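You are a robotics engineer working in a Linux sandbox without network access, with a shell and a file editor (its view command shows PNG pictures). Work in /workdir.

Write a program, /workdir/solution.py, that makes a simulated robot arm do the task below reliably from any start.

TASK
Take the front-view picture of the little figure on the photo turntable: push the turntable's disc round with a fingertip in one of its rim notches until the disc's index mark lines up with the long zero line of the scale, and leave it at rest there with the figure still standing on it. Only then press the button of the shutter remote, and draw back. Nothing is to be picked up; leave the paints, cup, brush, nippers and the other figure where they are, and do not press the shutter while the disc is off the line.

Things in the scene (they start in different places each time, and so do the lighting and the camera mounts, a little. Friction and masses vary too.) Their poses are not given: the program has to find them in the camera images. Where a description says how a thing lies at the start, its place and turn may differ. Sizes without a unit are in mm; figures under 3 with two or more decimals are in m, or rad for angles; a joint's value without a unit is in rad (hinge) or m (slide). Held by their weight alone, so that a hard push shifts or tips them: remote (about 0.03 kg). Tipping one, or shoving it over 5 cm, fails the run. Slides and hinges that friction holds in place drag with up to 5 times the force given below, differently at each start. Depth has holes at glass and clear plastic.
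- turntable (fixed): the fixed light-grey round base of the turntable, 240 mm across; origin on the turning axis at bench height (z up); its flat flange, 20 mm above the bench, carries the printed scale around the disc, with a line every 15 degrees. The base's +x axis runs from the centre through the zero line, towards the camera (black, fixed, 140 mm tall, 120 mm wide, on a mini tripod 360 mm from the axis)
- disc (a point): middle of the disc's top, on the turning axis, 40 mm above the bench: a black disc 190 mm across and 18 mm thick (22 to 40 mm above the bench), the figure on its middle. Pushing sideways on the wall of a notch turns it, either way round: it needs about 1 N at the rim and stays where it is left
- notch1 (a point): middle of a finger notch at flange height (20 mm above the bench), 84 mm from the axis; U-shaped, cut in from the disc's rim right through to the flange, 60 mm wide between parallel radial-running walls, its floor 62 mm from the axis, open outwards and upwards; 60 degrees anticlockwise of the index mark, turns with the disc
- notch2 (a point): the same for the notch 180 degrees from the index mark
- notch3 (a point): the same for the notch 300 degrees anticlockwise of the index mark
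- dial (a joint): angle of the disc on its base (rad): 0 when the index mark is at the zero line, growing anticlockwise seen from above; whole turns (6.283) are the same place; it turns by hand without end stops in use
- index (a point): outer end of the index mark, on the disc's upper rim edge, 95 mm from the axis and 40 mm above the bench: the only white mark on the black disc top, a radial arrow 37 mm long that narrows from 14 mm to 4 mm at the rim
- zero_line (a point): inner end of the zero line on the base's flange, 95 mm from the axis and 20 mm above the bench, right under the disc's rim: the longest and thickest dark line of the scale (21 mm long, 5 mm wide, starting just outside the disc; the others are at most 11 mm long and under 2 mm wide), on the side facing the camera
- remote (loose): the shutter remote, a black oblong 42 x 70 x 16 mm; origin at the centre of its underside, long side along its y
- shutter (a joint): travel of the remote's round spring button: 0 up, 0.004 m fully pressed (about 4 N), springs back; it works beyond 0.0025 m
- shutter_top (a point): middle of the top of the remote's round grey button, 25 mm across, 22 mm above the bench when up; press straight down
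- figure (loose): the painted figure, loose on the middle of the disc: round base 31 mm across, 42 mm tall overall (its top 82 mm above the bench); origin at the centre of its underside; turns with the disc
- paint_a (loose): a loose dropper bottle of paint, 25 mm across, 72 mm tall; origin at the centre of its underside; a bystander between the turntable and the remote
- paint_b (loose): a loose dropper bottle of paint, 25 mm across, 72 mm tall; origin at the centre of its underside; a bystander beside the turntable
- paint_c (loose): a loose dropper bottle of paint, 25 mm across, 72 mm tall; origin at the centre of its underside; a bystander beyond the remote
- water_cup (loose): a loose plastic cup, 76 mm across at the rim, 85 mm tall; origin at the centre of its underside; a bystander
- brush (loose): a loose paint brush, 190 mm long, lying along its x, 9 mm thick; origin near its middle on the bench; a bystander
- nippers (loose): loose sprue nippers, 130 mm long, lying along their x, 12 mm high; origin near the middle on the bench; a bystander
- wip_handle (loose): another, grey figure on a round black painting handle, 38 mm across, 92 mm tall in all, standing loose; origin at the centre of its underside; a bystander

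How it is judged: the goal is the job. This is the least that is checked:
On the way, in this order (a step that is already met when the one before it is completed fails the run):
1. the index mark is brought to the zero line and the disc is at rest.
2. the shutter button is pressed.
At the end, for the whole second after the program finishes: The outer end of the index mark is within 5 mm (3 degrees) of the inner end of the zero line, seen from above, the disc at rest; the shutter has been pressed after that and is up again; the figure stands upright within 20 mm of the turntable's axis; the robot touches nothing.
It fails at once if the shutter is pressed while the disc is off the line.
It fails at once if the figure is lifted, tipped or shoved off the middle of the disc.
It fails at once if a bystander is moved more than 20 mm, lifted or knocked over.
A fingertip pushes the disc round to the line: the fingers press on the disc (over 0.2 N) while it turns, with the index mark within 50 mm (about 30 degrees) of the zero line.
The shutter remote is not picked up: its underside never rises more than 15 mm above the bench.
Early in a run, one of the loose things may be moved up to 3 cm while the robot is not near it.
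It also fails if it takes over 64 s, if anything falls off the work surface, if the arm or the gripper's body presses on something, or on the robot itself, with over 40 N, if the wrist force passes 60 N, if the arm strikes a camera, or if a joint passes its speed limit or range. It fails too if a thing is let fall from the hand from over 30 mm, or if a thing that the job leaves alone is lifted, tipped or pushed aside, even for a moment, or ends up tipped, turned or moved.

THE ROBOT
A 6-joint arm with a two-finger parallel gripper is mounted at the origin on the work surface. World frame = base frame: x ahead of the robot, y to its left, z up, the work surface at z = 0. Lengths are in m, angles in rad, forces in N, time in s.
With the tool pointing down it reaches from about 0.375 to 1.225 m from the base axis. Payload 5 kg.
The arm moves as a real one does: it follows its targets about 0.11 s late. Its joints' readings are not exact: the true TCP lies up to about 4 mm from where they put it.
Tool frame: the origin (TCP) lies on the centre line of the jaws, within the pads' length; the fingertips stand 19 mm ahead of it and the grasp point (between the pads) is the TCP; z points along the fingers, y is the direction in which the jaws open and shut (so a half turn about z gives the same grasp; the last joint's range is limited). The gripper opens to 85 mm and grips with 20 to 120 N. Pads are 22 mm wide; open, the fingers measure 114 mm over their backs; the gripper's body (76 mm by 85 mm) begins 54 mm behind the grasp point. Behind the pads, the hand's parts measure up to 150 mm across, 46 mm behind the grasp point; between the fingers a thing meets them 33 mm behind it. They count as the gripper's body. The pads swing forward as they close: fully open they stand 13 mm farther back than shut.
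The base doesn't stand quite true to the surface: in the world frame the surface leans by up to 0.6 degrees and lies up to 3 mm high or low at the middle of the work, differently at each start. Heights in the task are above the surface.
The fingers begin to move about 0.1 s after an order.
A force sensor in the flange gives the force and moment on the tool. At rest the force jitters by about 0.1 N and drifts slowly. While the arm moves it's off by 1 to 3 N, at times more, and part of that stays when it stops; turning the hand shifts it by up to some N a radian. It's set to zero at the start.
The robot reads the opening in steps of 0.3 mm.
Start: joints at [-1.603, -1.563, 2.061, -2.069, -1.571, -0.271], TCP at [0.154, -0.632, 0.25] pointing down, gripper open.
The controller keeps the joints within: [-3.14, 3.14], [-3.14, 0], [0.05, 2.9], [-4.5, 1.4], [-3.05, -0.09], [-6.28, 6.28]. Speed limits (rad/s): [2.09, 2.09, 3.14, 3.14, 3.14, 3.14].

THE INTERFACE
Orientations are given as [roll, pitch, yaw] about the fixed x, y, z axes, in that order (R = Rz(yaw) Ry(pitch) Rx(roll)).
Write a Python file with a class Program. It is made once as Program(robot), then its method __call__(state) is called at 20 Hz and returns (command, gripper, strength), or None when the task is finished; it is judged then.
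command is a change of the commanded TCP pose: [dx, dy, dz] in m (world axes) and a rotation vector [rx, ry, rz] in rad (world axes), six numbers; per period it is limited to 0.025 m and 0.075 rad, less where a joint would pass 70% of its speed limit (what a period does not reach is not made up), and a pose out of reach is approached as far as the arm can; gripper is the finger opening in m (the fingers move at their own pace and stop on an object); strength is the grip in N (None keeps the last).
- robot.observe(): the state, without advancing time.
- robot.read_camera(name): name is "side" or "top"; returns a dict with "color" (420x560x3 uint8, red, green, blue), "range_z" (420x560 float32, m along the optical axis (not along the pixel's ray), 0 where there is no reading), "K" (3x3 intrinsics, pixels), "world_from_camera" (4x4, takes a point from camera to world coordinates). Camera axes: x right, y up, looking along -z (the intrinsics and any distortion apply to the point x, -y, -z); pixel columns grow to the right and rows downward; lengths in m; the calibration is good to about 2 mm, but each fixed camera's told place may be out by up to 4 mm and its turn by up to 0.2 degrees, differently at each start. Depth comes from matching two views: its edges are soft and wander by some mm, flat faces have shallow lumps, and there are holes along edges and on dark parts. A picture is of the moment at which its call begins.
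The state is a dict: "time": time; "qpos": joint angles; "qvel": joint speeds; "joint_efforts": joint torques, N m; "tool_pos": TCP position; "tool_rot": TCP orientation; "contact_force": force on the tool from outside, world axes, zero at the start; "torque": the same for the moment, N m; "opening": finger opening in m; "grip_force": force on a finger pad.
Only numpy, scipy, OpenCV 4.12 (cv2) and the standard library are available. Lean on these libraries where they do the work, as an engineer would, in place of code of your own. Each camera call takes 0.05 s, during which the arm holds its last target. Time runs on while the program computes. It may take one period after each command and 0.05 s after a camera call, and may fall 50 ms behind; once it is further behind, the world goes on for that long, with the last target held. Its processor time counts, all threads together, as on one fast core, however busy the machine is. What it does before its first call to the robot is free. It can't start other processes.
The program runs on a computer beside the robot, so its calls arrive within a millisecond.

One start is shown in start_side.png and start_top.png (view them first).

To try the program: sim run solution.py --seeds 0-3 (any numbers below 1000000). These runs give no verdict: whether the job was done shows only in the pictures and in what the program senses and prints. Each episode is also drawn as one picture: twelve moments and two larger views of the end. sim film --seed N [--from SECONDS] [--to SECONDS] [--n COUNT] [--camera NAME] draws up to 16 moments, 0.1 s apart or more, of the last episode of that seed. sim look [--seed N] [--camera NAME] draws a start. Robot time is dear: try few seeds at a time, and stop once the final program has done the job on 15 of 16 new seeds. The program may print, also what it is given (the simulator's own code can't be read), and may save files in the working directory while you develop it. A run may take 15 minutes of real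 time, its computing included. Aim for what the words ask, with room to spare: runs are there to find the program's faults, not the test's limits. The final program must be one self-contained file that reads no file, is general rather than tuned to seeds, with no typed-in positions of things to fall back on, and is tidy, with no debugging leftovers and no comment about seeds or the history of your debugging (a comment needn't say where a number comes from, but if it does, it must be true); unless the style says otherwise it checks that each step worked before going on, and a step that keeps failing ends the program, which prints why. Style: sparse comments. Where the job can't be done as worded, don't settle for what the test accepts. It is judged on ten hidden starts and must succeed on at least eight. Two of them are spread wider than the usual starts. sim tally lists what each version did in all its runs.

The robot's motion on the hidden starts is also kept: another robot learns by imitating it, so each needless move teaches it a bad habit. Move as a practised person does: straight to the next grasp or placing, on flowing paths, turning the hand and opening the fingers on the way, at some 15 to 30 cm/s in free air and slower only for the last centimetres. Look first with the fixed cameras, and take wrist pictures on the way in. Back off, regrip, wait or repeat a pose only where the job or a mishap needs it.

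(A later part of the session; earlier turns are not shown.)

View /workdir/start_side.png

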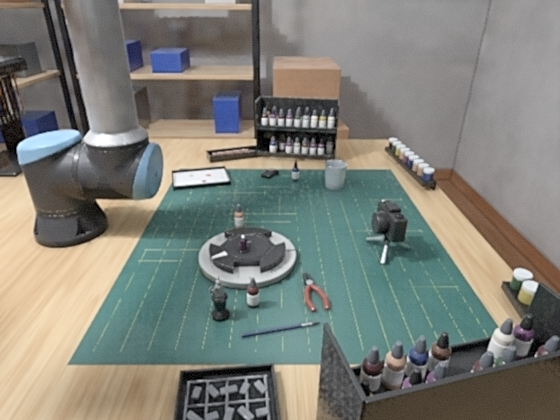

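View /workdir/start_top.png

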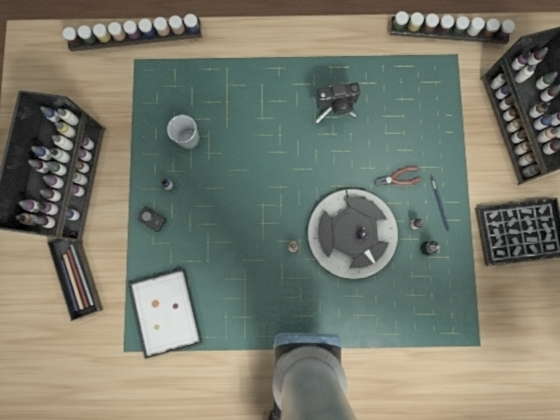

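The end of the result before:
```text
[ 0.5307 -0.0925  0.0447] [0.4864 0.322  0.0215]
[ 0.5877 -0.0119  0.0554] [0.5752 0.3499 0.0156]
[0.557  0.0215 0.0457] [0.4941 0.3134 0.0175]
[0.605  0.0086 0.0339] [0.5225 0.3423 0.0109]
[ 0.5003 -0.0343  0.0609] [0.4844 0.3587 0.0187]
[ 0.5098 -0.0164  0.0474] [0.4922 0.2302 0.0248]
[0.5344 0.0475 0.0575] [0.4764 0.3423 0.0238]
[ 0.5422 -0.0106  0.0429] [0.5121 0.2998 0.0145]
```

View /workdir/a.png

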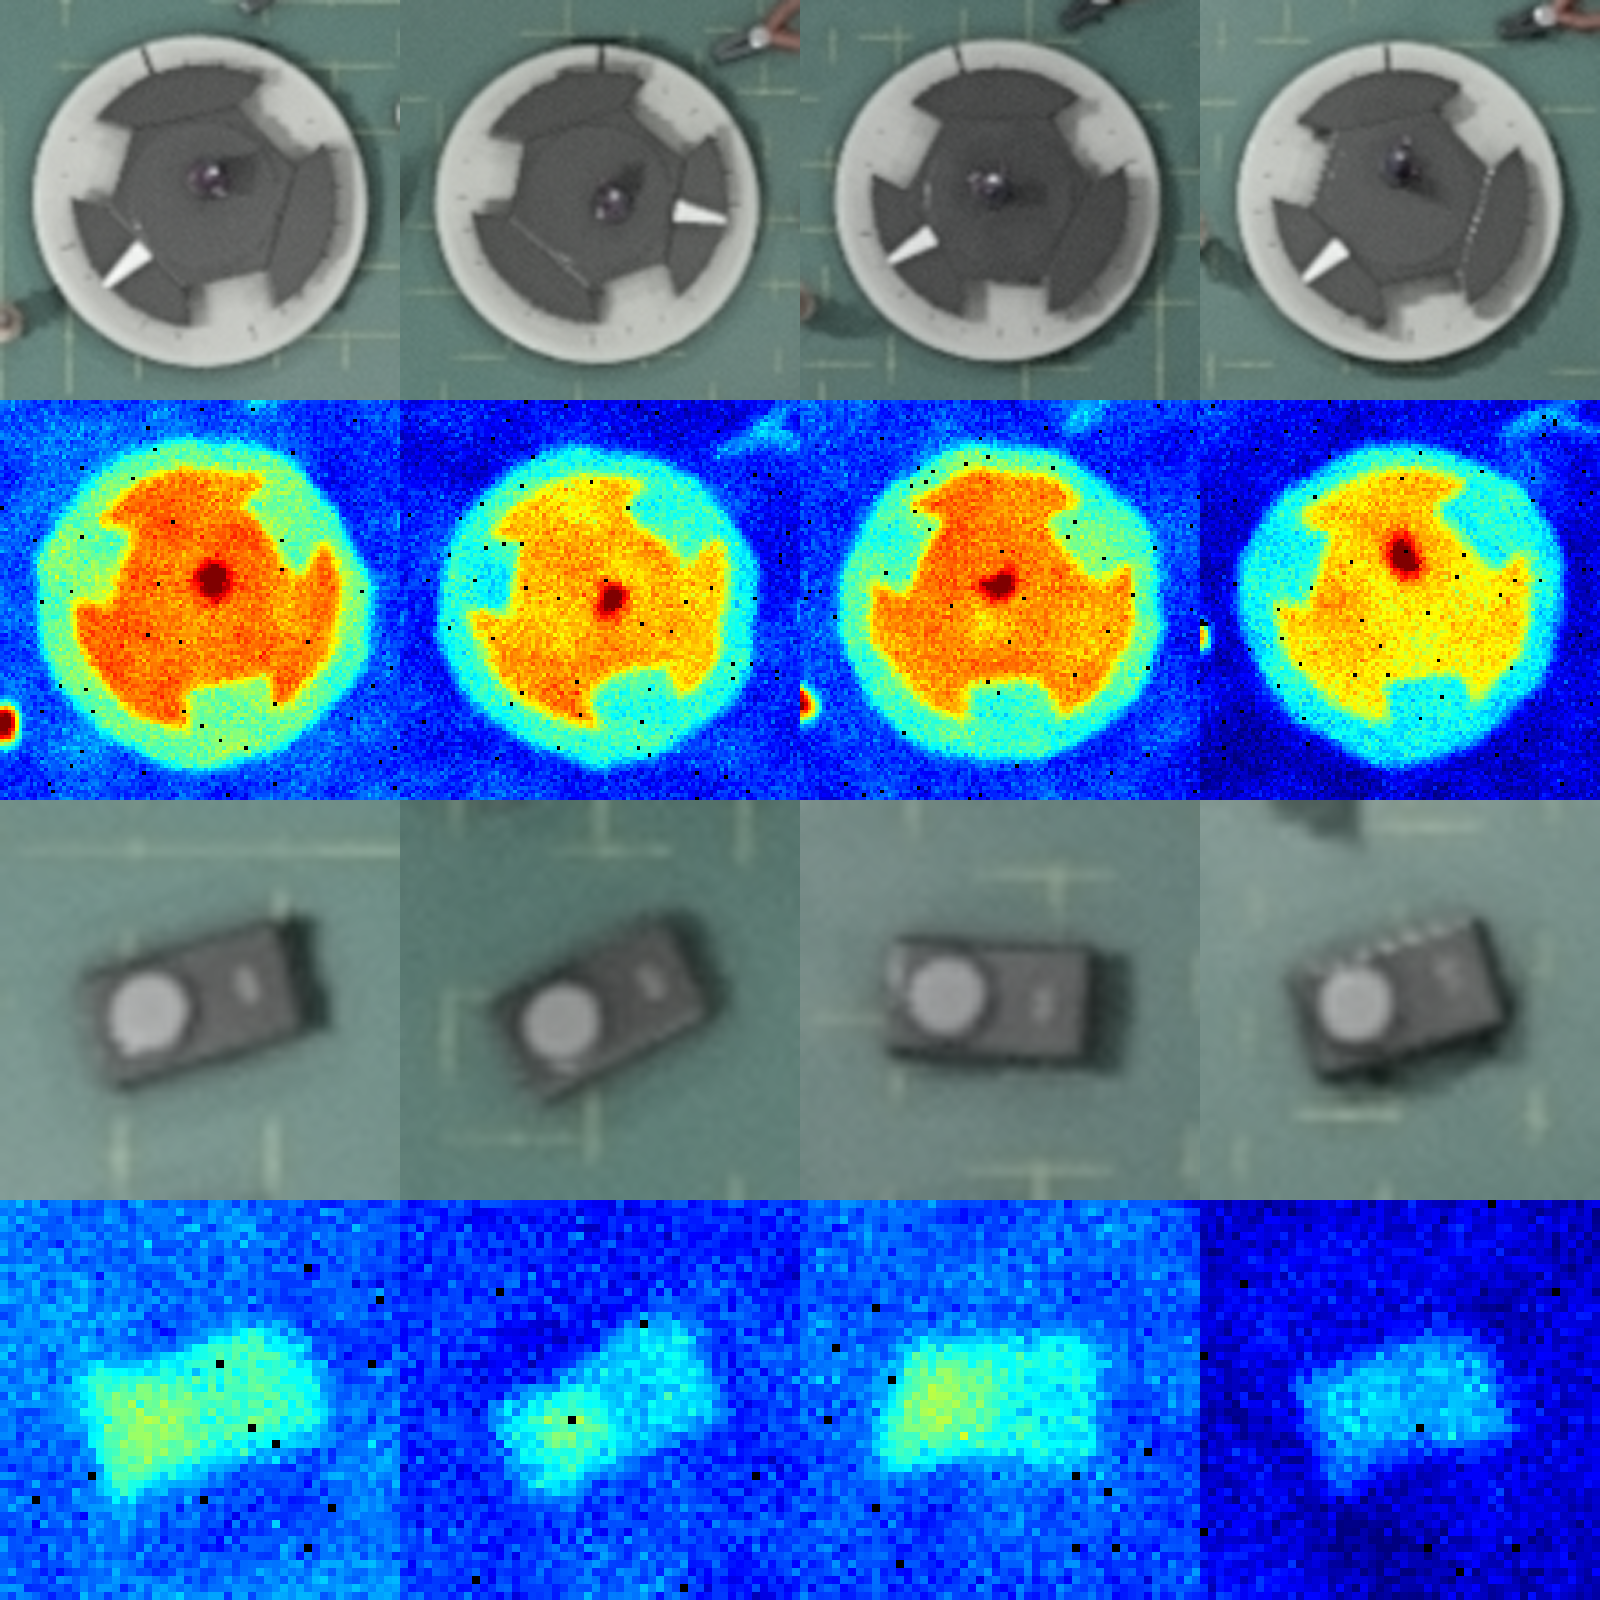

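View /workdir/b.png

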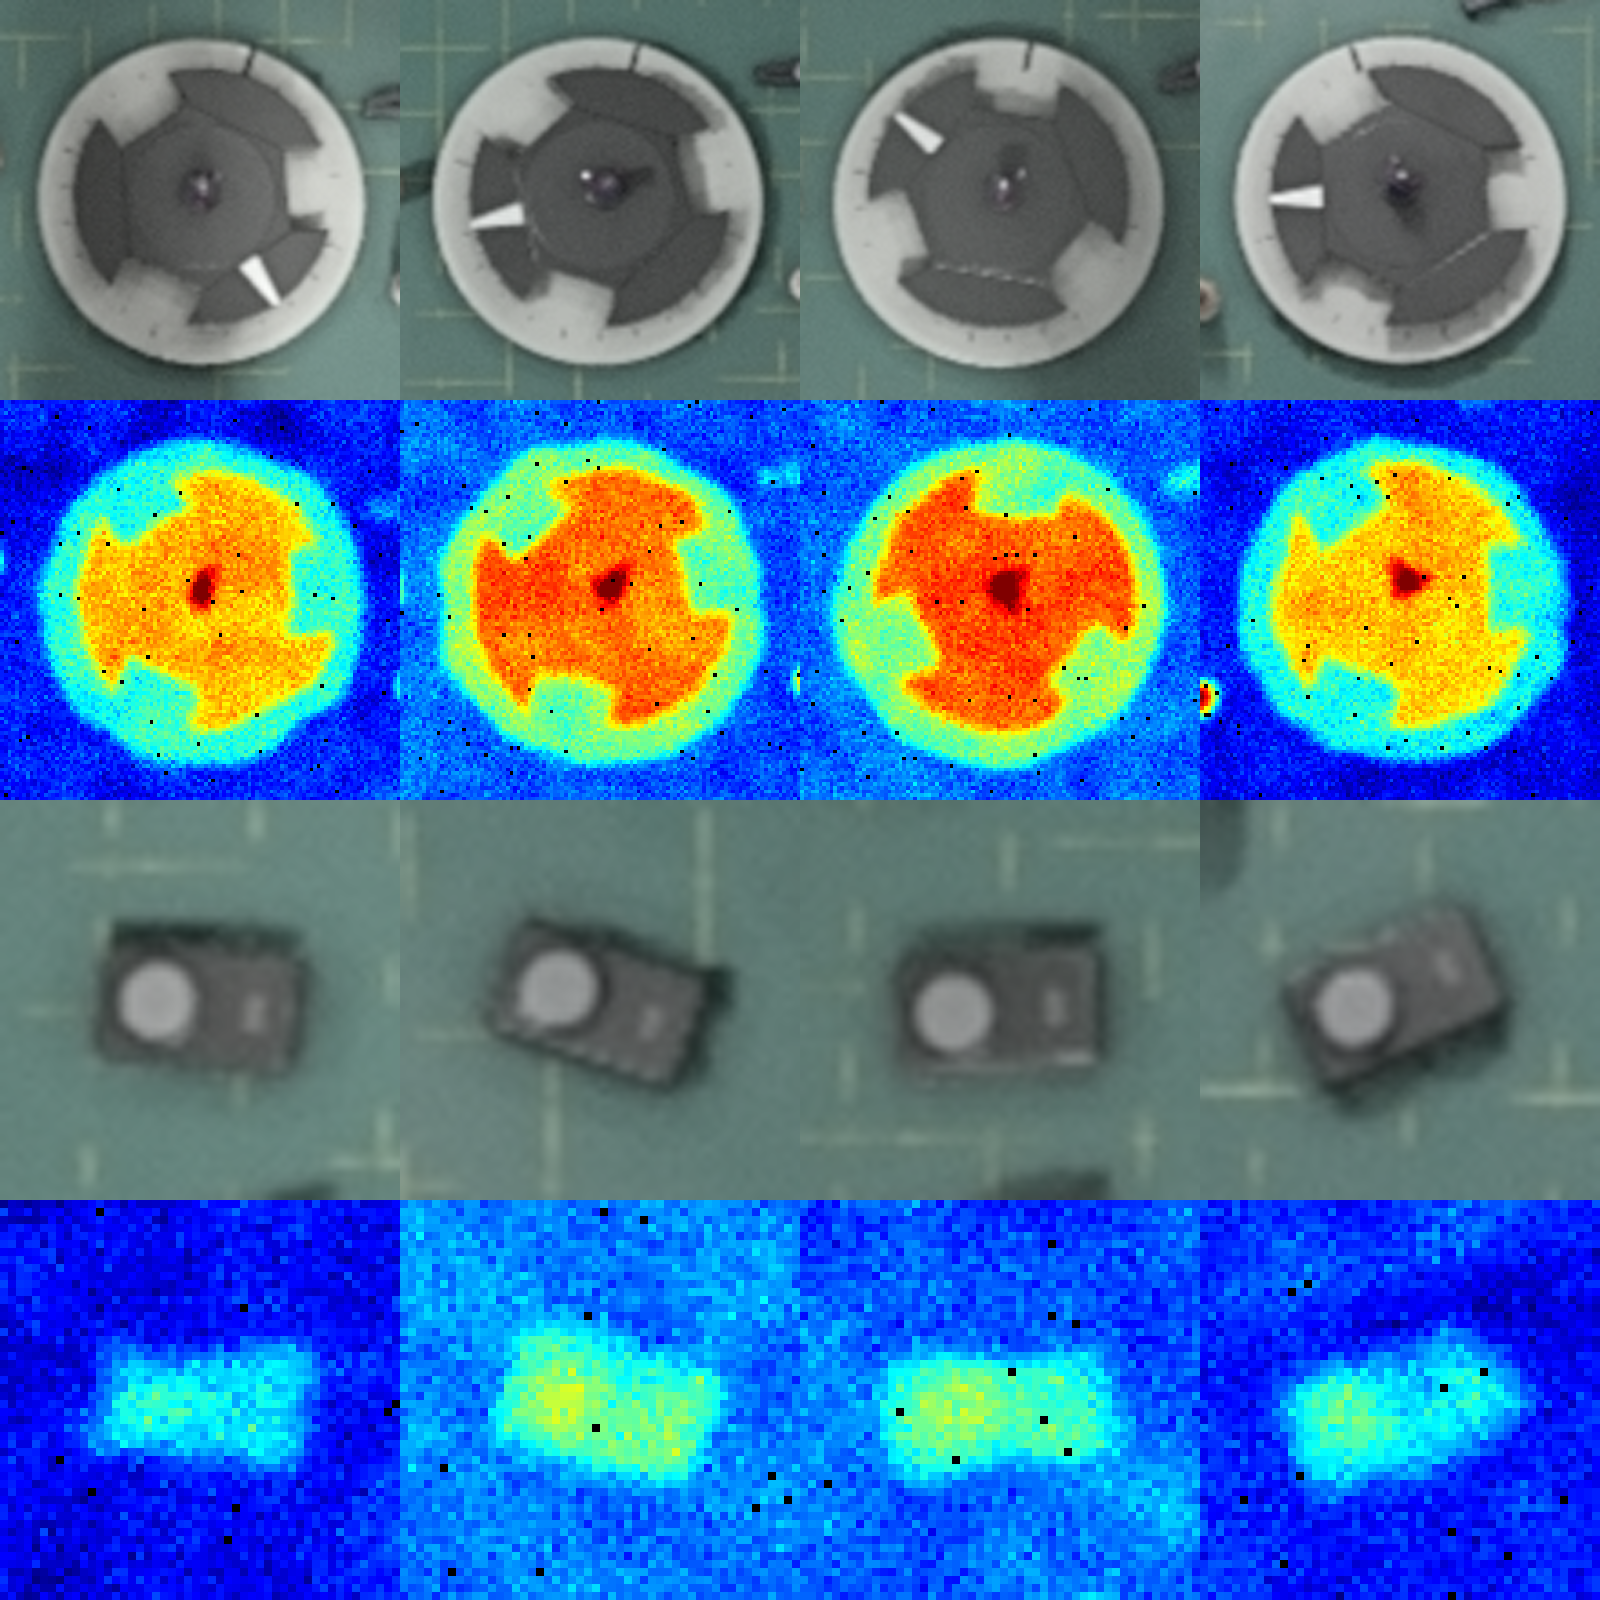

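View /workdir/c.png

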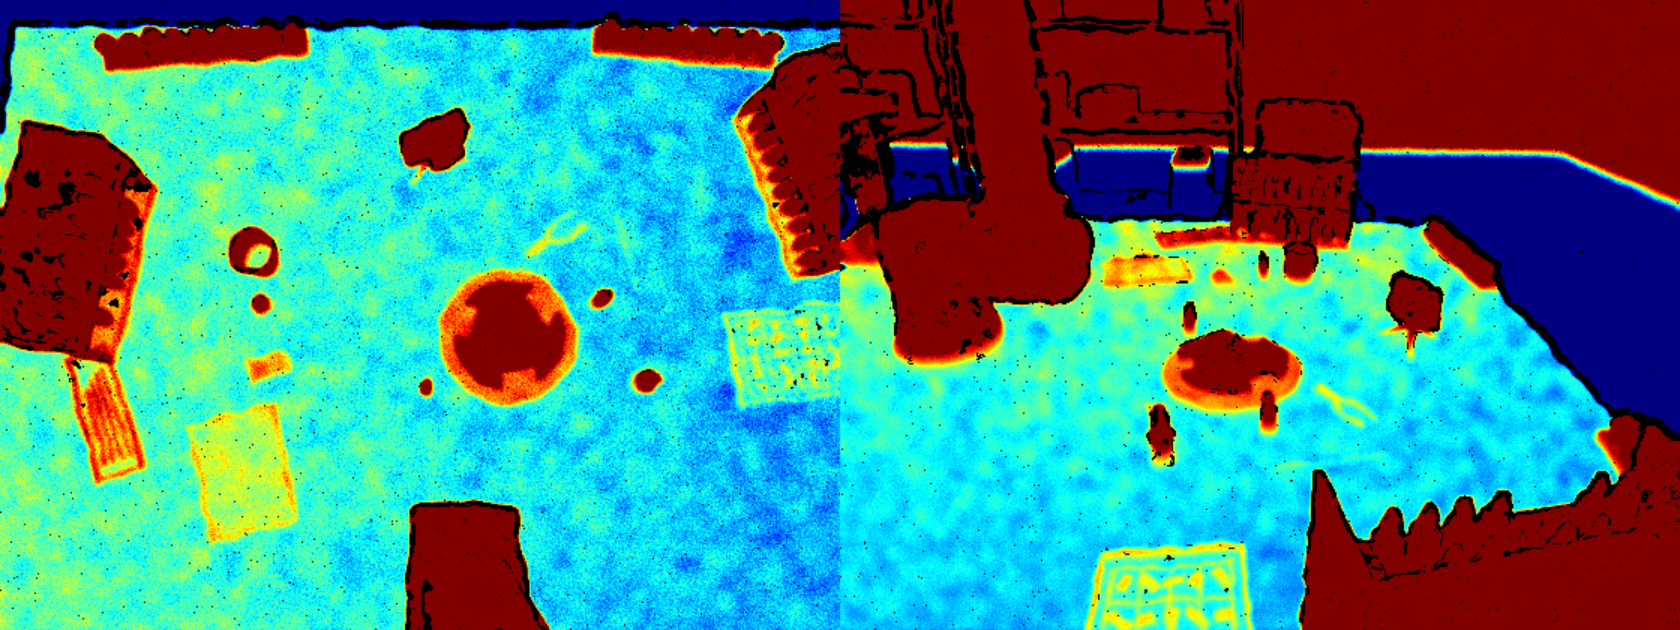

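```bash
cd /workdir; cat > per.py <<'E'
import cv2
import numpy as np
from scipy import ndimage, optimize

BASE_R, FLANGE_H = 0.120, 0.020
DISC_R, DISC_H = 0.095, 0.040
REMOTE_W, REMOTE_L, REMOTE_H = 0.042, 0.070, 0.016
BUTTON_R, BUTTON_H, BUTTON_OFFSET = 0.0125, 0.022, 0.014
REACH = (0.375, 1.225)

class Failure(Exception):
    pass

def wrap(angle, period=2 * np.pi):
    return (angle + period / 2) % period - period / 2

def unit(angle):
    return np.stack([np.cos(angle), np.sin(angle)], -1)

def disk(outer, inner=0.0):
    n = int(np.ceil(outer))
    r = np.hypot(*np.mgrid[-n:n + 1, -n:n + 1])
    kernel = ((r <= outer) & (r >= inner)).astype(np.float32)
    return kernel / kernel.sum()

class View:
    """One picture, addressed by bench position and height above the bench."""

    def __init__(self, shot, plane=None):
        self.K, self.pose = shot["K"], shot["world_from_camera"]
        self.grey = cv2.cvtColor(shot["color"], cv2.COLOR_RGB2GRAY).astype(np.float32)
        depth = shot["range_z"]
        v, u = np.indices(depth.shape, dtype=np.float32)
        rays = np.dstack([(u - self.K[0, 2]) / self.K[0, 0], (self.K[1, 2] - v) / self.K[1, 1], -np.ones_like(u)])
        self.points = cv2.transform((rays * depth[..., None]).astype(np.float32), self.pose[:3])
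        self.valid = depth > 0
        self.plane = self.fit_bench() if plane is None else plane
        self.height = np.where(self.valid, self.points[..., 2] - self.bench(self.points[..., :2]), 0).astype(np.float32)

    def fit_bench(self):
        p = self.points[::3, ::3][self.valid[::3, ::3]].astype(float)
        p = p[np.hypot(p[:, 0], p[:, 1]) < 0.9]
        A = np.c_[p[:, :2], np.ones(len(p))]
        plane = np.zeros(3)
        for band in (0.025, 0.012, 0.007, 0.006):
            near = np.abs(p[:, 2] - A @ plane) < band
            plane = np.linalg.lstsq(A[near], p[near, 2], rcond=None)[0]
        return plane

    def bench(self, xy):
        return xy @ self.plane[:2] + self.plane[2]

    def sample(self, image, xy, height):
        world = np.concatenate([xy, (self.bench(xy) + height)[..., None]], -1)
        p = (world - self.pose[:3, 3]) @ self.pose[:3, :3]
        u = self.K[0, 2] - self.K[0, 0] * p[..., 0] / p[..., 2]
        v = self.K[1, 2] + self.K[1, 1] * p[..., 1] / p[..., 2]
        return cv2.remap(image, u.astype(np.float32), v.astype(np.float32), cv2.INTER_LINEAR)

    def polar(self, image, centre, radii, angles, height):
        return self.sample(image, centre + radii[:, None, None] * unit(angles), height)

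def grid(centre, half, cell):
    steps = np.arange(-half, half + cell / 2, cell)
    return centre + np.stack(np.meshgrid(steps, steps, indexing="ij"), -1)

def find_axis(view):
    cell = 0.005
    xy = grid(view.points[210, 280, :2], 0.6, cell)
    height = np.clip(view.sample(view.height, xy, 0.03), 0, 0.05)
    r = np.linalg.norm(grid(0, 0.135, cell), axis=-1)
    model = np.select([r < 0.062, r < DISC_R, r < BASE_R], [DISC_H, 0.033, FLANGE_H], 0).astype(np.float32)
    misfit = cv2.matchTemplate(height, model, cv2.TM_SQDIFF)
    i, j = np.unravel_index(misfit.argmin(), misfit.shape)
    print('misfit',np.sqrt(misfit[i,j]/model.size), np.sqrt(np.where(np.hypot(*(np.indices(misfit.shape)-np.array([i,j])[:,None,None]))>25,misfit,1e9).min()/model.size))
    centre = xy[i + len(r) // 2, j + len(r) // 2]
    angles = np.radians(np.arange(0, 360, 2.0))
    for span in (0.012, 0.006):
        radii = np.arange(BASE_R - span, BASE_R + span, 0.00025)
        slope = np.gradient(ndimage.gaussian_filter1d(view.polar(view.grey, centre, radii, angles, FLANGE_H), 4, axis=0), axis=0)
        edge = centre + radii[slope.argmin(0), None] * unit(angles)
        fit = optimize.least_squares(lambda c: np.linalg.norm(edge - c[:2], axis=1) - c[2], [*centre, BASE_R], loss="cauchy", f_scale=0.0007)
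        centre = fit.x[:2]
    print('r',fit.x[2],np.median(abs(fit.fun)))
    return centre

STEP = np.radians(0.25)
ANGLES = np.arange(0, 2 * np.pi - STEP / 2, STEP)

def find_stripe(ring, flank, allowed):
    """Angle and contrast of the narrow radial stripe that stands out most from both its sides."""
    n = round(flank / STEP)
    ring = ndimage.gaussian_filter1d(ring, 2, axis=1, mode="wrap")
    contrast = np.median(ring - np.maximum(np.roll(ring, n, 1), np.roll(ring, -n, 1)), axis=0)
    k = np.where(allowed, contrast, -np.inf).argmax()
    for _ in range(2):
        window = k + np.arange(-n, n + 1)
        profile = ring.take(window, axis=1, mode="wrap").mean(0)
        profile -= np.linspace(profile[0], profile[-1], len(profile))
        weight = np.clip(profile - 0.3 * profile.max(), 1e-6, None)
        middle = np.average(window, weights=weight)
        k = round(middle)
    return wrap(middle * STEP), contrast[k % len(ANGLES)]

def find_zero(view, axis):
    ring = view.polar(view.grey, axis, np.arange(0.102, 0.1145, 0.001), ANGLES, FLANGE_H)
    return find_stripe(-np.log(ring + 5), np.radians(4), True)

def find_index(view, axis):
    ring = view.polar(view.grey, axis, np.arange(0.064, 0.0905, 0.001), ANGLES, DISC_H)
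    return find_stripe(np.log(ring + 5), np.radians(10), True)
E
cat > t1.py <<'E'
import pickle,time
from per import *
np.set_printoptions(precision=4,suppress=True)
for i in range(8):
    d=pickle.load(open(f'data/s{i}.pkl','rb'))
    t=time.process_time();v=View(d['top'][0]);t1=time.process_time();ax=find_axis(v);z=find_zero(v,ax);ix=find_index(v,ax);t2=time.process_time()
    s=View(d['side'][0])
    P=v.points[v.valid&(v.height>0.11)&(v.height<0.15)][:,:2]-ax;P=P[abs(np.linalg.norm(P,axis=1)-.36)<.07];P=P[P[:,0]>.2]
    a=np.arctan2(P[:,1],P[:,0]);ca=np.degrees(np.mean(np.percentile(a,[3,97])))
    v2=View(d['top'][1]);
    fig=v.height[np.linalg.norm(v.points[...,:2]-ax,axis=-1)<.03]
    print(i,ax,'zero %.2f (%.2f) %.2f cam %.2f idx %.2f (%.2f) %.2f'%(np.degrees(z[0]),z[1],np.degrees(find_zero(v2,ax)[0]),ca,np.degrees(ix[0]),ix[1],np.degrees(find_index(v2,ax)[0])),'bench',round(v.bench(ax),4),round(s.bench(ax),4),v.plane,s.plane,'t',round(t1-t,3),round(t2-t1,3),np.sort(fig)[-5])
E
python3 t1.py
```

```text
misfit 0.0053227637 0.015636569
r 0.12060930901219495 0.0003535878045575272
0 [ 0.536  -0.0937] zero 19.41 (0.41) 19.42 cam 20.82 idx 132.18 (0.96) 132.19 bench 0.004 0.0053 [0.0011 0.0067 0.004 ] [-0.002   0.0085  0.0071] t 0.02 0.012 0.06913353
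misfit 0.0053964714 0.016759116
r 0.12041242575246858 0.00032121532530759306
1 [ 0.595  -0.0103] zero -3.43 (0.44) -3.41 cam -3.04 idx -102.13 (0.89) -102.13 bench 0.0002 -0.0024 [-0.0085  0.0032  0.0053] [-0.0087  0.0001  0.0028] t 0.012 0.009 0.06748474
misfit 0.005470061 0.017727287
r 0.12055225138847663 0.00024546261931798763
2 [0.5639 0.0235] zero 16.23 (0.36) 16.23 cam 14.91 idx 123.09 (1.00) 123.12 bench 0.0022 -0.0022 [ 0.0054  0.0065 -0.001 ] [ 0.0064  0.0088 -0.006 ] t 0.008 0.01 0.06609944
misfit 0.005460233 0.018817997
r 0.12094516015447486 0.00020740064630282024
3 [0.6102 0.0099] zero 5.66 (0.42) 5.65 cam 5.16 idx 133.31 (0.94) 133.32 bench -0.0032 -0.005 [ 0.0113  0.0005 -0.0101] [ 0.0116  0.0001 -0.0121] t 0.008 0.01 0.07247581
misfit 0.005221284 0.016218413
r 0.12065089354528383 0.00015711291875720318
4 [ 0.5073 -0.0365] zero -19.33 (0.48) -19.32 cam -20.14 idx -145.60 (0.85) -145.60 bench -0.0008 0.0043 [-0.0059 -0.0025  0.0021] [-0.0058  0.0014  0.0073] t 0.01 0.009 0.07011606
misfit 0.005441461 0.017867414
r 0.11984467819300239 0.0001713102597906621
5 [ 0.5148 -0.0153] zero -15.78 (0.44) -15.77 cam -15.80 idx 102.05 (1.06) 102.06 bench 0.0047 0.0007 [0.001  0.0092 0.0044] [0.0015 0.011  0.0001] t 0.007 0.009 0.0655475
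misfit 0.0054936516 0.014898385
r 0.12027538576684542 0.00024096894477839553
6 [0.539 0.05 ] zero -10.76 (0.42) -10.75 cam -11.74 idx 51.28 (0.93) 51.28 bench 0.0057 0.0028 [-0.0055 -0.0018  0.0087] [-0.0035  0.002   0.0046] t 0.007 0.009 0.06925465
misfit 0.005312952 0.016318632
r 0.12084361037705316 0.00017440918575688247
7 [ 0.5499 -0.0104] zero 18.64 (0.42) 18.64 cam 19.55 idx 94.57 (1.00) 94.58 bench -0.0016 0.0033 [ 0.0083  0.0072 -0.0061] [ 0.0064  0.0089 -0.0001] t 0.007 0.009 0.06848428
```

```bash
cd /workdir; cat >> per.py <<'E'

def find_button(view, centre, half):
    cell = 0.002
    xy = grid(centre, half, cell)
    grey = np.log(view.sample(view.grey, xy, BUTTON_H) + 5)
    height = view.sample(view.height, xy, REMOTE_H)
    spot = cv2.filter2D(grey, -1, disk(0.011 / cell)) - cv2.filter2D(grey, -1, disk(0.019 / cell, 0.014 / cell))
    level = cv2.blur(height, (9, 9))
    peaks = np.argwhere((spot == cv2.dilate(spot, np.ones((11, 11)))) & (spot > 0.12) & (level > 0.010) & (level < 0.032))
    local = grid(0, 0.048, 0.004)
    body = (np.abs(local) < [REMOTE_L / 2, REMOTE_W / 2]).all(-1)
    model = ndimage.gaussian_filter(np.where(np.hypot(local[..., 0] - BUTTON_OFFSET, local[..., 1]) < BUTTON_R, BUTTON_H, body * REMOTE_H), 0.8)
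    turns = np.radians(np.arange(0, 360, 10))
    axes = np.stack([unit(turns), unit(turns + np.pi / 2)], 1)
    stencil = (local.reshape(-1, 2) - [BUTTON_OFFSET, 0]) @ axes
    found = []
    for i, j in peaks:
        error = view.sample(view.height, xy[i, j] + stencil, REMOTE_H) - model.ravel()
        misfit = np.minimum(np.abs(error), 0.015).mean(1).min()
        found.append((misfit, spot[i,j], xy[i, j]))
    found.sort(key=lambda f:f[0])
    return found
E
cat > t2.py <<'E'
import pickle,time
from per import *
np.set_printoptions(precision=4,suppress=True)
ims=[]
for i in range(8):
    d=pickle.load(open(f'data/s{i}.pkl','rb'))
    v=View(d['top'][0]);ax=find_axis(v);t=time.process_time();f=find_button(v,ax,.6)
    print(i,round(time.process_time()-t,3),len(f),[(round(float(a)*1000,1),round(float(b),2),c) for a,b,c in f[:3]])
    z=find_zero(v,ax)[0]
    ring=np.log(v.polar(v.grey,ax,np.arange(.099,.116,.0005),ANGLES+z-np.pi,FLANGE_H)+5)
    hp=ring-ndimage.median_filter(ring,(1,25),mode='wrap')
    ims.append(np.clip(200+hp*600,0,255));ims.append(np.zeros((3,1440)))
    p=np.clip(hp[4:16].mean(0),-.08,.03);a=ANGLES-np.pi;m=abs(a)>.13
    print('   tick phase',[round(np.degrees(np.angle(-(p*m*np.exp(1j*k*a)).sum())/k),2) for k in (24,48,72)])
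    s=View(d['side'][0]);
    ring=np.log(s.polar(s.grey,ax,np.arange(.099,.116,.0005),ANGLES+z-np.pi,FLANGE_H)+5)
    zs=find_stripe(-ring[8:-6],np.radians(6),abs(a)<.2)
    ix=find_index(v,ax)[0];ixs=find_stripe(np.log(5+s.polar(s.grey,ax,np.arange(.064,.0905,.001),ANGLES,DISC_H)),np.radians(12),abs(wrap(ANGLES-ix))<.2)
    print('   side',np.degrees(wrap(zs[0]-np.pi)),zs[1],np.degrees(ixs[0]-ix),ixs[1])
cv2.imwrite('a.png',cv2.resize(np.vstack(ims),None,fx=1,fy=2))
E
python3 t2.py | grep -v '^misfit\|^r '
```

View /workdir/a.png

```text
0 0.084 61 [(2.4, 0.53, array([0.482 , 0.3383])), (3.1, 0.21, array([0.488 , 0.3043])), (4.4, 0.46, array([0.4   , 0.3203]))]
   tick phase [np.float64(0.21), np.float64(0.11), np.float64(0.26)]
   side -3.290724255317334 0.14547634 4.983572587745663 0.5427251
1 0.087 69 [(2.6, 0.59, array([0.567 , 0.3617])), (3.2, 0.17, array([0.577 , 0.3297])), (4.6, 0.34, array([ 0.719 , -0.1403]))]
   tick phase [np.float64(0.29), np.float64(0.32), np.float64(0.21)]
   side -4.99840677418818 0.1652255 4.751026097555037 1.0319438
2 0.073 63 [(2.0, 0.5, array([0.4959, 0.3315])), (3.1, 0.27, array([0.4899, 0.2975])), (4.8, 0.24, array([ 0.5959, -0.1385]))]
   tick phase [np.float64(0.01), np.float64(0.24), np.float64(0.16)]
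   side 1.8152047861876293 0.073470354 0.09363437619021898 0.4497466
3 0.073 64 [(2.5, 0.54, array([0.5202, 0.3559])), (2.7, 0.32, array([0.5242, 0.3239])), (4.9, 0.21, array([ 0.6062, -0.1621]))]
   tick phase [np.float64(0.27), np.float64(0.45), np.float64(0.38)]
   side 0.5095947062293344 0.0941813 -1.6265677309049396 0.85577965
4 0.064 47 [(2.1, 0.63, array([0.4853, 0.3735])), (2.6, 0.16, array([0.4873, 0.3415])), (4.8, 0.41, array([0.5813, 0.3775]))]
   tick phase [np.float64(-0.28), np.float64(-0.07), np.float64(-0.06)]
   side -0.2637408761321964 0.21470165 0.8887282815929827 0.98160696
5 0.071 56 [(2.1, 0.6, array([0.4968, 0.2447])), (2.4, 0.22, array([0.4908, 0.2127])), (4.8, 0.18, array([0.5848, 0.2087]))]
   tick phase [np.float64(0.18), np.float64(0.26), np.float64(-0.03)]
   side -0.9332000538603527 0.035609007 -0.25708838351400215 0.4341812
6 0.068 50 [(2.4, 0.58, array([0.473, 0.358])), (3.9, 0.15, array([0.483, 0.324])), (4.8, 0.41, array([ 0.639, -0.104]))]
   tick phase [np.float64(0.74), np.float64(-0.22), np.float64(0.0)]
   side 1.3630974123529844 0.17609787 -0.3541032349206475 1.1006613
7 0.075 66 [(2.8, 0.59, array([0.5099, 0.3136])), (3.2, 0.2, array([0.5159, 0.2816])), (4.8, 0.17, array([0.6139, 0.3656]))]
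   tick phase [np.float64(0.05), np.float64(0.22), np.float64(0.11)]
   side -0.4420762044567296 0.10748887 1.7891126215184403 0.77749443
[ WARN:0@1.055] global loadsave.cpp:1063 imwrite_ Unsupported depth image for selected encoder is fallbacked to CV_8U.
```

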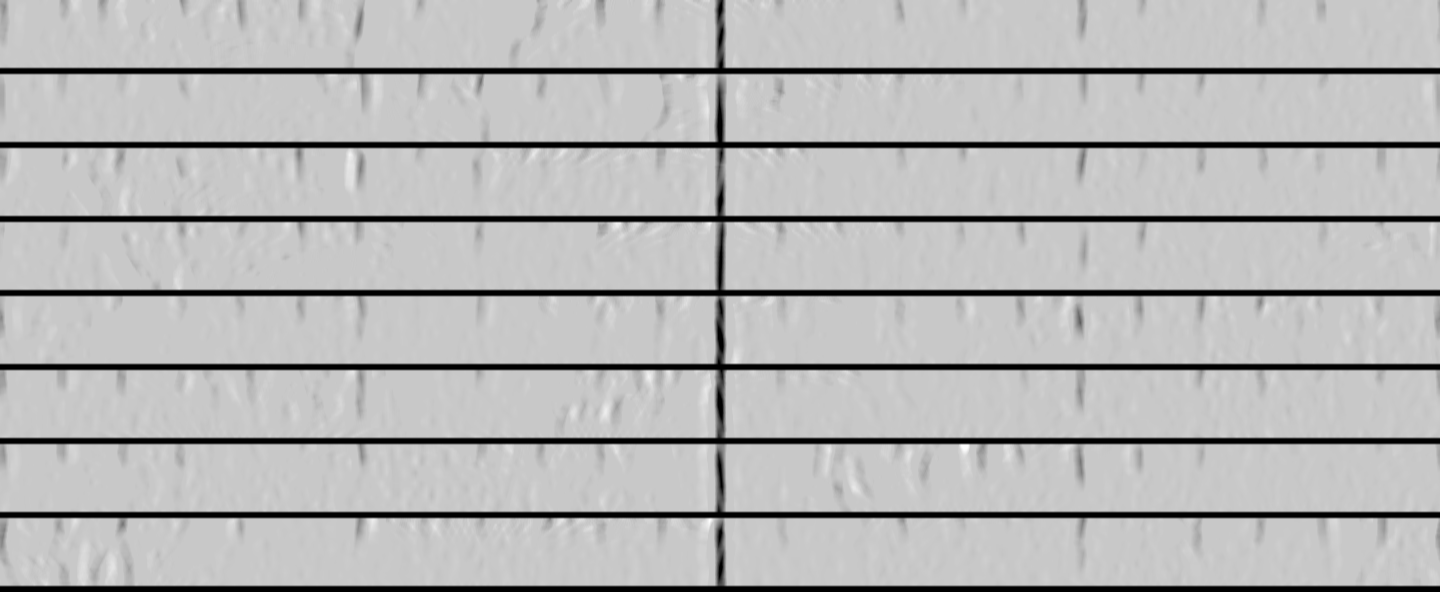

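```bash
cd /workdir; cat > solution.py <<'E'
"""Turn the photo turntable's disc to its zero line with a fingertip, then press the shutter remote."""
import cv2
import numpy as np
from scipy import interpolate, ndimage, optimize

BASE_R, FLANGE_H = 0.120, 0.020
DISC_R, DISC_H = 0.095, 0.040
NOTCH_W, NOTCH_FLOOR_R = 0.060, 0.062
REMOTE_W, REMOTE_L, REMOTE_H = 0.042, 0.070, 0.016
BUTTON_R, BUTTON_H, BUTTON_OFFSET = 0.0125, 0.022, 0.014

PERIOD = 0.05
TIP_AHEAD, TIP_THICKNESS = 0.019, 0.016
MIN_REACH = 0.385
FREE_SPEED, NEAR_SPEED, ACCELERATION, YAW_SPEED = 0.30, 0.05, 0.8, 1.3
UP = np.array([0.0, 0.0, 1.0])

PUSH_R, PUSH_H = 0.085, 0.029
# Angle from the middle of a notch to the shut fingertips when they touch one of its walls.
SLACK = np.arcsin((NOTCH_W - TIP_THICKNESS) / 2 / PUSH_R)
AIM_TOLERANCE, SHOOT_TOLERANCE = np.radians(1.0), np.radians(2.0)
HOVER = 0.012
BUMP_FORCE, JAM_FORCE, TOUCH_FORCE, PRESS_FORCE = 10.0, 25.0, 1.2, 6.0
TRIES = 3

ANGLE_STEP = np.radians(0.25)
ANGLES = np.arange(1440) * ANGLE_STEP


class Failure(Exception):
    pass


def wrap(angle, period=2 * np.pi):
    return (angle + period / 2) % period - period / 2


def unit(angle):
    return np.stack([np.cos(angle), np.sin(angle)], -1)


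def grid(centre, half, cell):
    steps = np.arange(-half, half + cell / 2, cell)
    return centre + np.stack(np.meshgrid(steps, steps, indexing="ij"), -1)


def ring_kernel(inner, outer, cell):
    r = np.linalg.norm(grid(0, np.ceil(outer / cell) * cell, cell), axis=-1)
    kernel = ((r >= inner) & (r <= outer)).astype(np.float32)
    return kernel / kernel.sum()


class View:
    """One picture, addressed by place on the bench and height above it."""

    def __init__(self, shot, plane=None):
        self.K, self.pose = shot["K"], shot["world_from_camera"]
        self.shade = np.log(cv2.cvtColor(shot["color"], cv2.COLOR_RGB2GRAY).astype(np.float32) + 5)
        depth = shot["range_z"]
        v, u = np.indices(depth.shape)
        x, y = (u - self.K[0, 2]) / self.K[0, 0], (self.K[1, 2] - v) / self.K[1, 1]
        self.points = cv2.transform(np.dstack([x * depth, y * depth, -depth]).astype(np.float32), self.pose[:3])
        self.valid = depth > 0
        self.plane = self.fit_bench() if plane is None else plane
        height = self.points[..., 2] - self.bench(self.points[..., :2])
        self.height = np.where(self.valid, height, 0).astype(np.float32)

    def fit_bench(self):
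        p = self.points[::3, ::3][self.valid[::3, ::3]].astype(float)
        p = p[np.hypot(p[:, 0], p[:, 1]) < 0.9]
        A = np.c_[p[:, :2], np.ones(len(p))]
        plane = np.zeros(3)
        for band in (0.025, 0.012, 0.007, 0.006):
            near = np.abs(p[:, 2] - A @ plane) < band
            plane = np.linalg.lstsq(A[near], p[near, 2], rcond=None)[0]
        return plane

    def bench(self, xy):
        return xy @ self.plane[:2] + self.plane[2]

    def sample(self, image, xy, height):
        world = np.concatenate([xy, (self.bench(xy) + height)[..., None]], -1)
        p = (world - self.pose[:3, 3]) @ self.pose[:3, :3]
        u = self.K[0, 2] - self.K[0, 0] * p[..., 0] / p[..., 2]
        v = self.K[1, 2] + self.K[1, 1] * p[..., 1] / p[..., 2]
        return cv2.remap(image, u.astype(np.float32), v.astype(np.float32), cv2.INTER_LINEAR)

    def polar(self, image, centre, radii, angles, height):
        return self.sample(image, centre + radii[:, None, None] * unit(angles), height)

    def standing(self, centre, radius, low, high):
        """Places of the points seen near centre between two heights."""
        xy = self.points[(self.height > low) & (self.height < high), :2]
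        return xy[np.linalg.norm(xy - centre, axis=1) < radius]


def find_axis(view):
    """Match the turntable's height profile, then fit a circle to the flange's bright edge."""
    cell = 0.005
    xy = grid(np.median(view.points[view.valid][::50, :2], axis=0), 0.6, cell)
    height = np.clip(view.sample(view.height, xy, FLANGE_H), 0, 0.05)
    r = np.linalg.norm(grid(0, 0.135, cell), axis=-1)
    model = np.select([r < NOTCH_FLOOR_R, r < DISC_R, r < BASE_R], [DISC_H, 0.033, FLANGE_H], 0)
    misfit = cv2.matchTemplate(height, model.astype(np.float32), cv2.TM_SQDIFF) / model.size
    i, j = np.unravel_index(misfit.argmin(), misfit.shape)
    if misfit[i, j] > 0.011 ** 2:
        return None
    centre = xy[i + len(r) // 2, j + len(r) // 2]
    angles = ANGLES[::8]
    for span in (0.012, 0.006):
        radii = np.arange(BASE_R - span, BASE_R + span, 0.00025)
        rings = view.polar(np.exp(view.shade), centre, radii, angles, FLANGE_H)
        edge = centre + radii[ndimage.gaussian_filter1d(rings, 4, axis=0, order=1).argmin(0), None] * unit(angles)
        centre = optimize.least_squares(lambda c: np.linalg.norm(edge - c[:2], axis=1) - c[2],
                                        [*centre, BASE_R], loss="cauchy", f_scale=0.0007).x[:2]
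    return centre


def find_stripe(rings, flank, least, allowed=True):
    """Angle of the radial stripe that is brightest against both its flanks, or None."""
    n = round(flank / ANGLE_STEP)
    rings = ndimage.gaussian_filter1d(rings, 2, axis=1, mode="wrap")
    contrast = np.median(rings - np.maximum(np.roll(rings, n, 1), np.roll(rings, -n, 1)), axis=0)
    contrast = np.where(allowed, contrast, 0)
    if contrast.max() < least:
        return None
    middle = contrast.argmax()
    for _ in range(2):
        window = round(middle) + np.arange(-n, n + 1)
        profile = rings.take(window, axis=1, mode="wrap").mean(0)
        profile -= np.linspace(profile[0], profile[-1], len(profile))
        middle = np.average(window, weights=np.maximum(profile - 0.3 * profile.max(), 1e-6))
    return wrap(middle * ANGLE_STEP)


def find_zero(view, axis):
    rings = view.polar(view.shade, axis, np.linspace(0.102, 0.114, 13), ANGLES, FLANGE_H)
    return find_stripe(-rings, np.radians(4), 0.15)


def find_index(view, axis):
    radii, flank = np.linspace(0.064, 0.090, 14), np.radians(10)
    on_disc = np.abs(view.polar(view.height, axis, radii, ANGLES, DISC_H) - DISC_H) < 0.015
    in_sight = ndimage.minimum_filter1d(on_disc.mean(0), round(flank / ANGLE_STEP), mode="wrap") > 0.55
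    return find_stripe(view.polar(view.shade, axis, radii, ANGLES, DISC_H), flank, 0.35, in_sight)


def find_button(view, centre, half):
    """The bright round spot that sits on something of the remote's shape, or None."""
    cell = 0.002
    xy = grid(centre, half, cell)
    shade = view.sample(view.shade, xy, BUTTON_H)
    spot = cv2.filter2D(shade, -1, ring_kernel(0, 0.011, cell)) - cv2.filter2D(shade, -1, ring_kernel(0.014, 0.019, cell))
    level = cv2.blur(view.sample(view.height, xy, REMOTE_H), (9, 9))
    peaks = (spot == cv2.dilate(spot, np.ones((11, 11)))) & (spot > 0.25) & (level > 0.010) & (level < 0.032)

    local = grid(0, 0.048, 0.004)
    from_button = local - [BUTTON_OFFSET, 0]
    body = (np.abs(local) < [REMOTE_L / 2, REMOTE_W / 2]).all(-1) * REMOTE_H
    model = ndimage.gaussian_filter(np.where(np.linalg.norm(from_button, axis=-1) < BUTTON_R, BUTTON_H, body), 0.8)
    turns = ANGLES[::40]
    stencils = from_button.reshape(-1, 2) @ np.stack([unit(turns), unit(turns + np.pi / 2)], 1)

    best, best_cost = None, 0.008
    for place, contrast in zip(xy[peaks], spot[peaks]):
        error = np.abs(view.sample(view.height, place + stencils, REMOTE_H) - model.ravel())
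        cost = np.minimum(error, 0.015).mean(1).min() / min(contrast, 0.5)
        if cost < best_cost:
            best, best_cost = place, cost
    return best


def clear_yaw(view, place, yaw):
    """The least turn from yaw that keeps the hand's knuckles away from tall things near place."""
    tall = view.standing(place, 0.12, 0.04, 0.12) - place
    if len(tall) == 0:
        return yaw
    turns = np.radians(sorted(range(-90, 91, 10), key=abs))
    along, across = tall @ unit(yaw + turns + np.pi / 2).T, tall @ unit(yaw + turns).T
    room = np.hypot(np.maximum(np.abs(along) - 0.05, 0), across).min(0)
    return yaw + turns[np.minimum(room, 0.04).argmax()]


class Program:
    """Each step is a generator of fingertip targets (position, yaw), one for each control period."""

    def __init__(self, robot):
        self.robot = robot
        self.state = robot.observe()
        self.target, self.yaw = self.tip(), self.state["tool_rot"][2]
        self.plane = None
        self.steps = self.run()

    def __call__(self, state):
        self.state = state
        try:
            target, yaw = next(self.steps)
        except StopIteration:
            return None
        except Failure as failure:
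            print(f"Stopped: {failure}.")
            return None
        command = np.r_[target - self.target, 0, 0, yaw - self.yaw]
        self.target, self.yaw = target, yaw
        return command, 0.0, 60.0

    def run(self):
        self.survey()
        yield from self.enter_notch()
        view = yield from self.align_disc()
        yield from self.press_shutter(view)
        print(f"Shutter pressed with the disc {np.degrees(self.dial):+.1f} degrees from the line.")

    # Sensing

    def tip(self):
        return self.state["tool_pos"] - TIP_AHEAD * UP

    def force(self):
        return np.array(self.state["contact_force"])

    def look(self):
        self.state = self.robot.observe()
        return View(self.robot.read_camera("top"), self.plane)

    def bearing(self, point):
        x, y = point[:2] - self.axis
        return np.arctan2(y, x)

    def above(self, xy, height):
        return np.r_[xy, np.r_[xy, 1] @ self.bench + height]

    def read_dial(self, view):
        index = find_index(view, self.axis)
        return None if index is None else wrap(index - self.zero)

    def survey(self):
        for _ in range(TRIES):
            view = self.look()
            self.axis = find_axis(view)
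            self.zero = None if self.axis is None else find_zero(view, self.axis)
            self.dial = None if self.zero is None else self.read_dial(view)
            self.button = None if self.dial is None else find_button(view, self.axis, 0.6)
            if self.button is not None:
                break
        else:
            parts = {"turntable": self.axis, "zero line": self.zero, "index mark": self.dial, "remote": self.button}
            raise Failure("cannot find the " + next(name for name, part in parts.items() if part is None))
        self.plane = view.plane
        # Each camera's heights are some mm out, so average the two with the nominal z = 0.
        self.bench = (view.plane + View(self.robot.read_camera("side")).plane) / 3

    # Moving

    def hold(self, seconds):
        for _ in range(round(seconds / PERIOD)):
            yield self.target, self.yaw

    def glide(self, controls, yaw, end_speed=0.0, gentle=0.0):
        """Follow a Bezier curve from the present target, turning on the way; slow over the last `gentle` metres."""
        curve = interpolate.BPoly(np.array([self.target, *controls])[:, None], [0, 1])
        t = np.linspace(0, 1, 400)
        path, d1, d2 = curve(t), curve(t, 1), curve(t, 2)
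        ds = np.linalg.norm(np.diff(path, axis=0), axis=1)
        s = np.r_[0, np.cumsum(ds)]
        share = np.clip((s / s[-1] - 0.05) / 0.85, 0, 1)
        yaws = self.yaw + (yaw - self.yaw) * share ** 2 * (3 - 2 * share)

        radius = np.linalg.norm(d1, axis=1) ** 3 / (np.linalg.norm(np.cross(d1, d2), axis=1) + 1e-12)
        speed = np.clip(np.sqrt(ACCELERATION * radius), NEAR_SPEED, FREE_SPEED)
        speed = np.minimum(speed, YAW_SPEED / (np.abs(np.gradient(yaws, s)) + 1e-9))
        speed[s > s[-1] - gentle] = NEAR_SPEED
        speed[0], speed[-1] = 0, end_speed
        speed = np.sqrt((speed ** 2 + 2 * ACCELERATION * np.abs(s[:, None] - s)).min(1))
        times = np.r_[0, np.cumsum(2 * ds / (speed[1:] + speed[:-1]))]
        poses = interpolate.interp1d(times, np.c_[path, yaws], axis=0)
        for pose in poses(np.linspace(0, times[-1], int(times[-1] / PERIOD) + 2)[1:]):
            yield pose[:3], pose[3]

    def until_bump(self, motion):
        """Run a motion; returns True if it was cut short by a contact."""
        rest = self.force()
        for step in motion:
            if np.linalg.norm(self.force() - rest) > BUMP_FORCE:
                yield self.tip() + 0.002 * UP, self.yaw
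                return True
            rest += 0.05 * (self.force() - rest)
            yield step
        return False

    # The disc

    def on_circle(self, angle):
        return self.above(self.axis + PUSH_R * unit(angle), PUSH_H)

    def choose_notch(self):
        """Bearing of the notch to use: opposite the index if in reach, so that the hand does not hide the mark."""
        sense = -np.sign(self.dial)
        for offset in np.radians([180, 60 * sense, -60 * sense]):
            start = self.zero + self.dial + offset
            arc = self.axis + PUSH_R * unit(np.linspace(start, start - self.dial + sense * SLACK, 30))
            if np.linalg.norm(arc, axis=1).min() > MIN_REACH:
                return start
        raise Failure("no notch stays within reach")

    def enter_notch(self):
        for _ in range(TRIES):
            notch = self.choose_notch()
            goal = self.on_circle(notch)
            # The backs of the fingers are to meet the wall flat; of the two such yaws, take the nearer for the wrist.
            swing = wrap(np.arctan2(goal[1], goal[0]) - np.arctan2(self.target[1], self.target[0]))
            yaw = self.yaw + swing + wrap(notch + np.sign(self.dial) * SLACK - self.yaw - swing, np.pi)
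            midway = (self.target + goal) / 2
            midway[:2] *= max(1, (MIN_REACH + 0.07) / np.linalg.norm(midway[:2]))
            midway[2] = self.target[2]
            bumped = yield from self.until_bump(self.glide([midway, goal + 0.18 * UP, goal], yaw, gentle=0.02))
            if not bumped:
                return
            yield from self.glide([self.target + 0.15 * UP], self.yaw)
        raise Failure("the fingertip does not go into the notch")

    def push(self, slack):
        """Carry the fingertip round the axis, through `slack` of free play, until the index is on the line."""
        sense, start, first_dial = -np.sign(self.dial), self.bearing(self.target), self.dial
        first_yaw, rest = self.yaw, self.force()
        goal = slack + abs(self.dial)
        looks = list(np.radians([5, 18]))
        done = speed = 0.0
        while goal - done > 1e-4:
            if np.linalg.norm(self.force() - rest) > JAM_FORCE:
                yield self.tip(), self.yaw
                raise Failure("the disc is jammed")
            if looks and goal - done < looks[-1]:
                looks.pop()
                dial = self.read_dial(self.look())
                if dial is not None and abs(wrap(dial - first_dial)) > AIM_TOLERANCE:
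                    reached = done + sense * wrap(self.bearing(self.tip()) - start - sense * done)
                    goal = reached - sense * dial
            limit = NEAR_SPEED / PUSH_R if done < slack + 0.08 else YAW_SPEED
            left = max(goal - done, 0)
            speed = min(speed + 5 * PERIOD, limit, 0.06 + 3 * left, left / PERIOD)
            done += speed * PERIOD
            yield self.on_circle(start + sense * done), first_yaw + sense * done
        self.sense = sense

    def align_disc(self):
        """Returns the picture that shows the disc at rest on the line."""
        slack = SLACK
        for _ in range(TRIES + 1):
            yield from self.push(slack)
            yield from self.hold(0.15)
            view = self.look()
            self.dial = self.read_dial(view)
            if self.dial is None:
                raise Failure("the index mark is hidden")
            if abs(self.dial) < AIM_TOLERANCE:
                return view
            slack = 2 * SLACK if self.dial * self.sense > 0 else 0.0
        raise Failure("the disc does not stop on the line")

    # The shutter

    def press(self):
        """Push down until the button bottoms out; returns whether it gave way like a button first."""
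        rest, floor = self.force()[2], self.target[2] - HOVER - 0.016
        touched = None
        while self.target[2] > floor:
            load = self.force()[2] - rest
            if load > TOUCH_FORCE and touched is None:
                touched = self.tip()[2]
            if load > PRESS_FORCE:
                return True
            yield self.target - (0.025 if touched is None else 0.012) * PERIOD * UP, self.yaw
        return False

    def press_shutter(self, view):
        button = find_button(view, self.button, 0.07)
        if button is None:
            raise Failure("the remote is out of sight")
        self.button = button
        hover = self.above(button, BUTTON_H + HOVER)
        off_wall = self.on_circle(self.bearing(self.target) - self.sense * SLACK / 2)
        controls = [off_wall + 0.01 * UP, off_wall + 0.22 * UP, hover + 0.18 * UP, hover]
        if (yield from self.until_bump(self.glide(controls, clear_yaw(view, button, self.yaw), 0.025))):
            raise Failure("the hand hit something on its way to the remote")
        self.dial = self.read_dial(self.look())
        pressed = yield from self.press()
        yield from self.glide([self.target + 0.10 * UP], self.yaw)
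        yield from self.hold(0.1)
E
cat > dev_tail.py <<'E'

import pickle, time as _t
_P = Program
class Program(_P):
    def __init__(s, robot):
        s.log=[]; s.shots=[]
        class R:
            def observe(_): return robot.observe()
            def read_camera(_, n):
                st=robot.observe(); c=robot.read_camera(n); s.shots.append((n,st,c)); return c
        s.r0=robot
        super().__init__(R())
    def read_dial(s, view):
        d=super().read_dial(view)
        print('t=%.2f dial'%s.state['time'], None if d is None else round(np.degrees(d),2), 'finger-notch', None if d is None else round(np.degrees(wrap(s.bearing(s.tip())-s.zero-d-np.pi)),2))
        return d
    def survey(s):
        super().survey(); s.b0=s.button.copy(); print('axis',s.axis.round(3),'zero %.1f'%np.degrees(s.zero),'button',s.button.round(3))
    def __call__(s, st):
        out=super().__call__(st)
        g=s.steps; names=[]
        while g is not None and hasattr(g,'gi_code'): names.append(g.gi_code.co_name); g=g.gi_yieldfrom
        s.log.append((st,s.target.copy(),s.yaw,names))
        if out is None:
            R=s.robot; R.read_camera('top'); R.read_camera('side')
            fn='data/r_%d_%d.pkl'%(round(s.axis[0]*1e3),round(s.axis[1]*1e3))
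            print(fn,'button moved',((s.button-s.b0)*1e3).round())
            pickle.dump(dict(log=s.log,shots=s.shots,axis=s.axis,zero=s.zero,button=s.button,plane=s.plane,bench=s.bench),open(fn,'wb'))
        return out
E
cat > t3.py <<'E'
import pickle
from solution import *
for i in range(8):
    d=pickle.load(open(f'data/s{i}.pkl','rb'))
    v=View(d['top'][0]);ax=find_axis(v);print(ax,np.degrees([find_zero(v,ax),find_index(v,ax)]),find_button(v,ax,.6))
E
python3 t3.py; cat solution.py dev_tail.py > dev.py; sim run dev.py --seeds 0-1; ls pics
```

```text
[ 0.53600101 -0.09365449] [ 19.41540304 132.18297723] [0.48200101 0.33834551]
[ 0.59496046 -0.0103214 ] [  -3.43437091 -102.13337161] [0.56696046 0.3616786 ]
[0.56392789 0.02348921] [ 16.22722005 123.08891228] [0.49592789 0.33148921]
[0.61020378 0.00986216] [  5.66090414 133.31316146] [0.52020378 0.35586216]
[ 0.50730058 -0.03652634] [ -19.3323391  -145.59996339] [0.48530058 0.37347366]
[ 0.51476841 -0.01527746] [-15.77692683 102.05268684] [0.49676841 0.24472254]
[0.53902946 0.05003501] [-10.76023639  51.26875202] [0.47302946 0.35803501]
[ 0.5498782  -0.01036293] [18.64921644 94.57401855] [0.5098782  0.31363707]
seed 0: ran (12.51 s, 0.11 s of it while the program computed)
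  peaks (forces smoothed over 0.04 s; joint_speed as a share of its limit): {'wrist_N': 19.94, 'joint_speed': 0.44}
  printed:
    t=0.00 dial 112.77 finger-notch -77.58
    axis [ 0.536 -0.094] zero 19.4 button [0.482 0.338]
    t=5.26 dial 22.95 finger-notch -14.03
    t=5.66 dial 6.09 finger-notch -13.42
    t=6.31 dial -0.01 finger-notch -13.24
    t=8.66 dial -0.04 finger-notch -102.2
    Shutter pressed with the disc -0.0 degrees from the line.
    data/r_536_-94.pkl button moved [0. 0.]
seed 1: ran (12.79 s, 0.09 s of it while the program computed)
  peaks (forces smoothed over 0.04 s; joint_speed as a share of its limit): {'wrist_N': 12.59, 'joint_speed': 0.48}
  printed:
    t=0.00 dial -98.7 finger-notch 156.75
    axis [ 0.595 -0.01 ] zero -3.4 button [0.567 0.362]
    t=5.69 dial -23.12 finger-notch 13.5
    t=6.09 dial -7.4 finger-notch 14.15
    t=6.84 dial -0.42 finger-notch 14.4
    t=9.04 dial -0.44 finger-notch -81.77
    Shutter pressed with the disc -0.4 degrees from the line.
    data/r_595_-10.pkl button moved [0. 0.]
seed 0 drawn, picture: /workdir/pics/film_10_0.png
seed 1 drawn, picture: /workdir/pics/film_10_1.png
2 run
film_10_0.png
film_10_1.png
```

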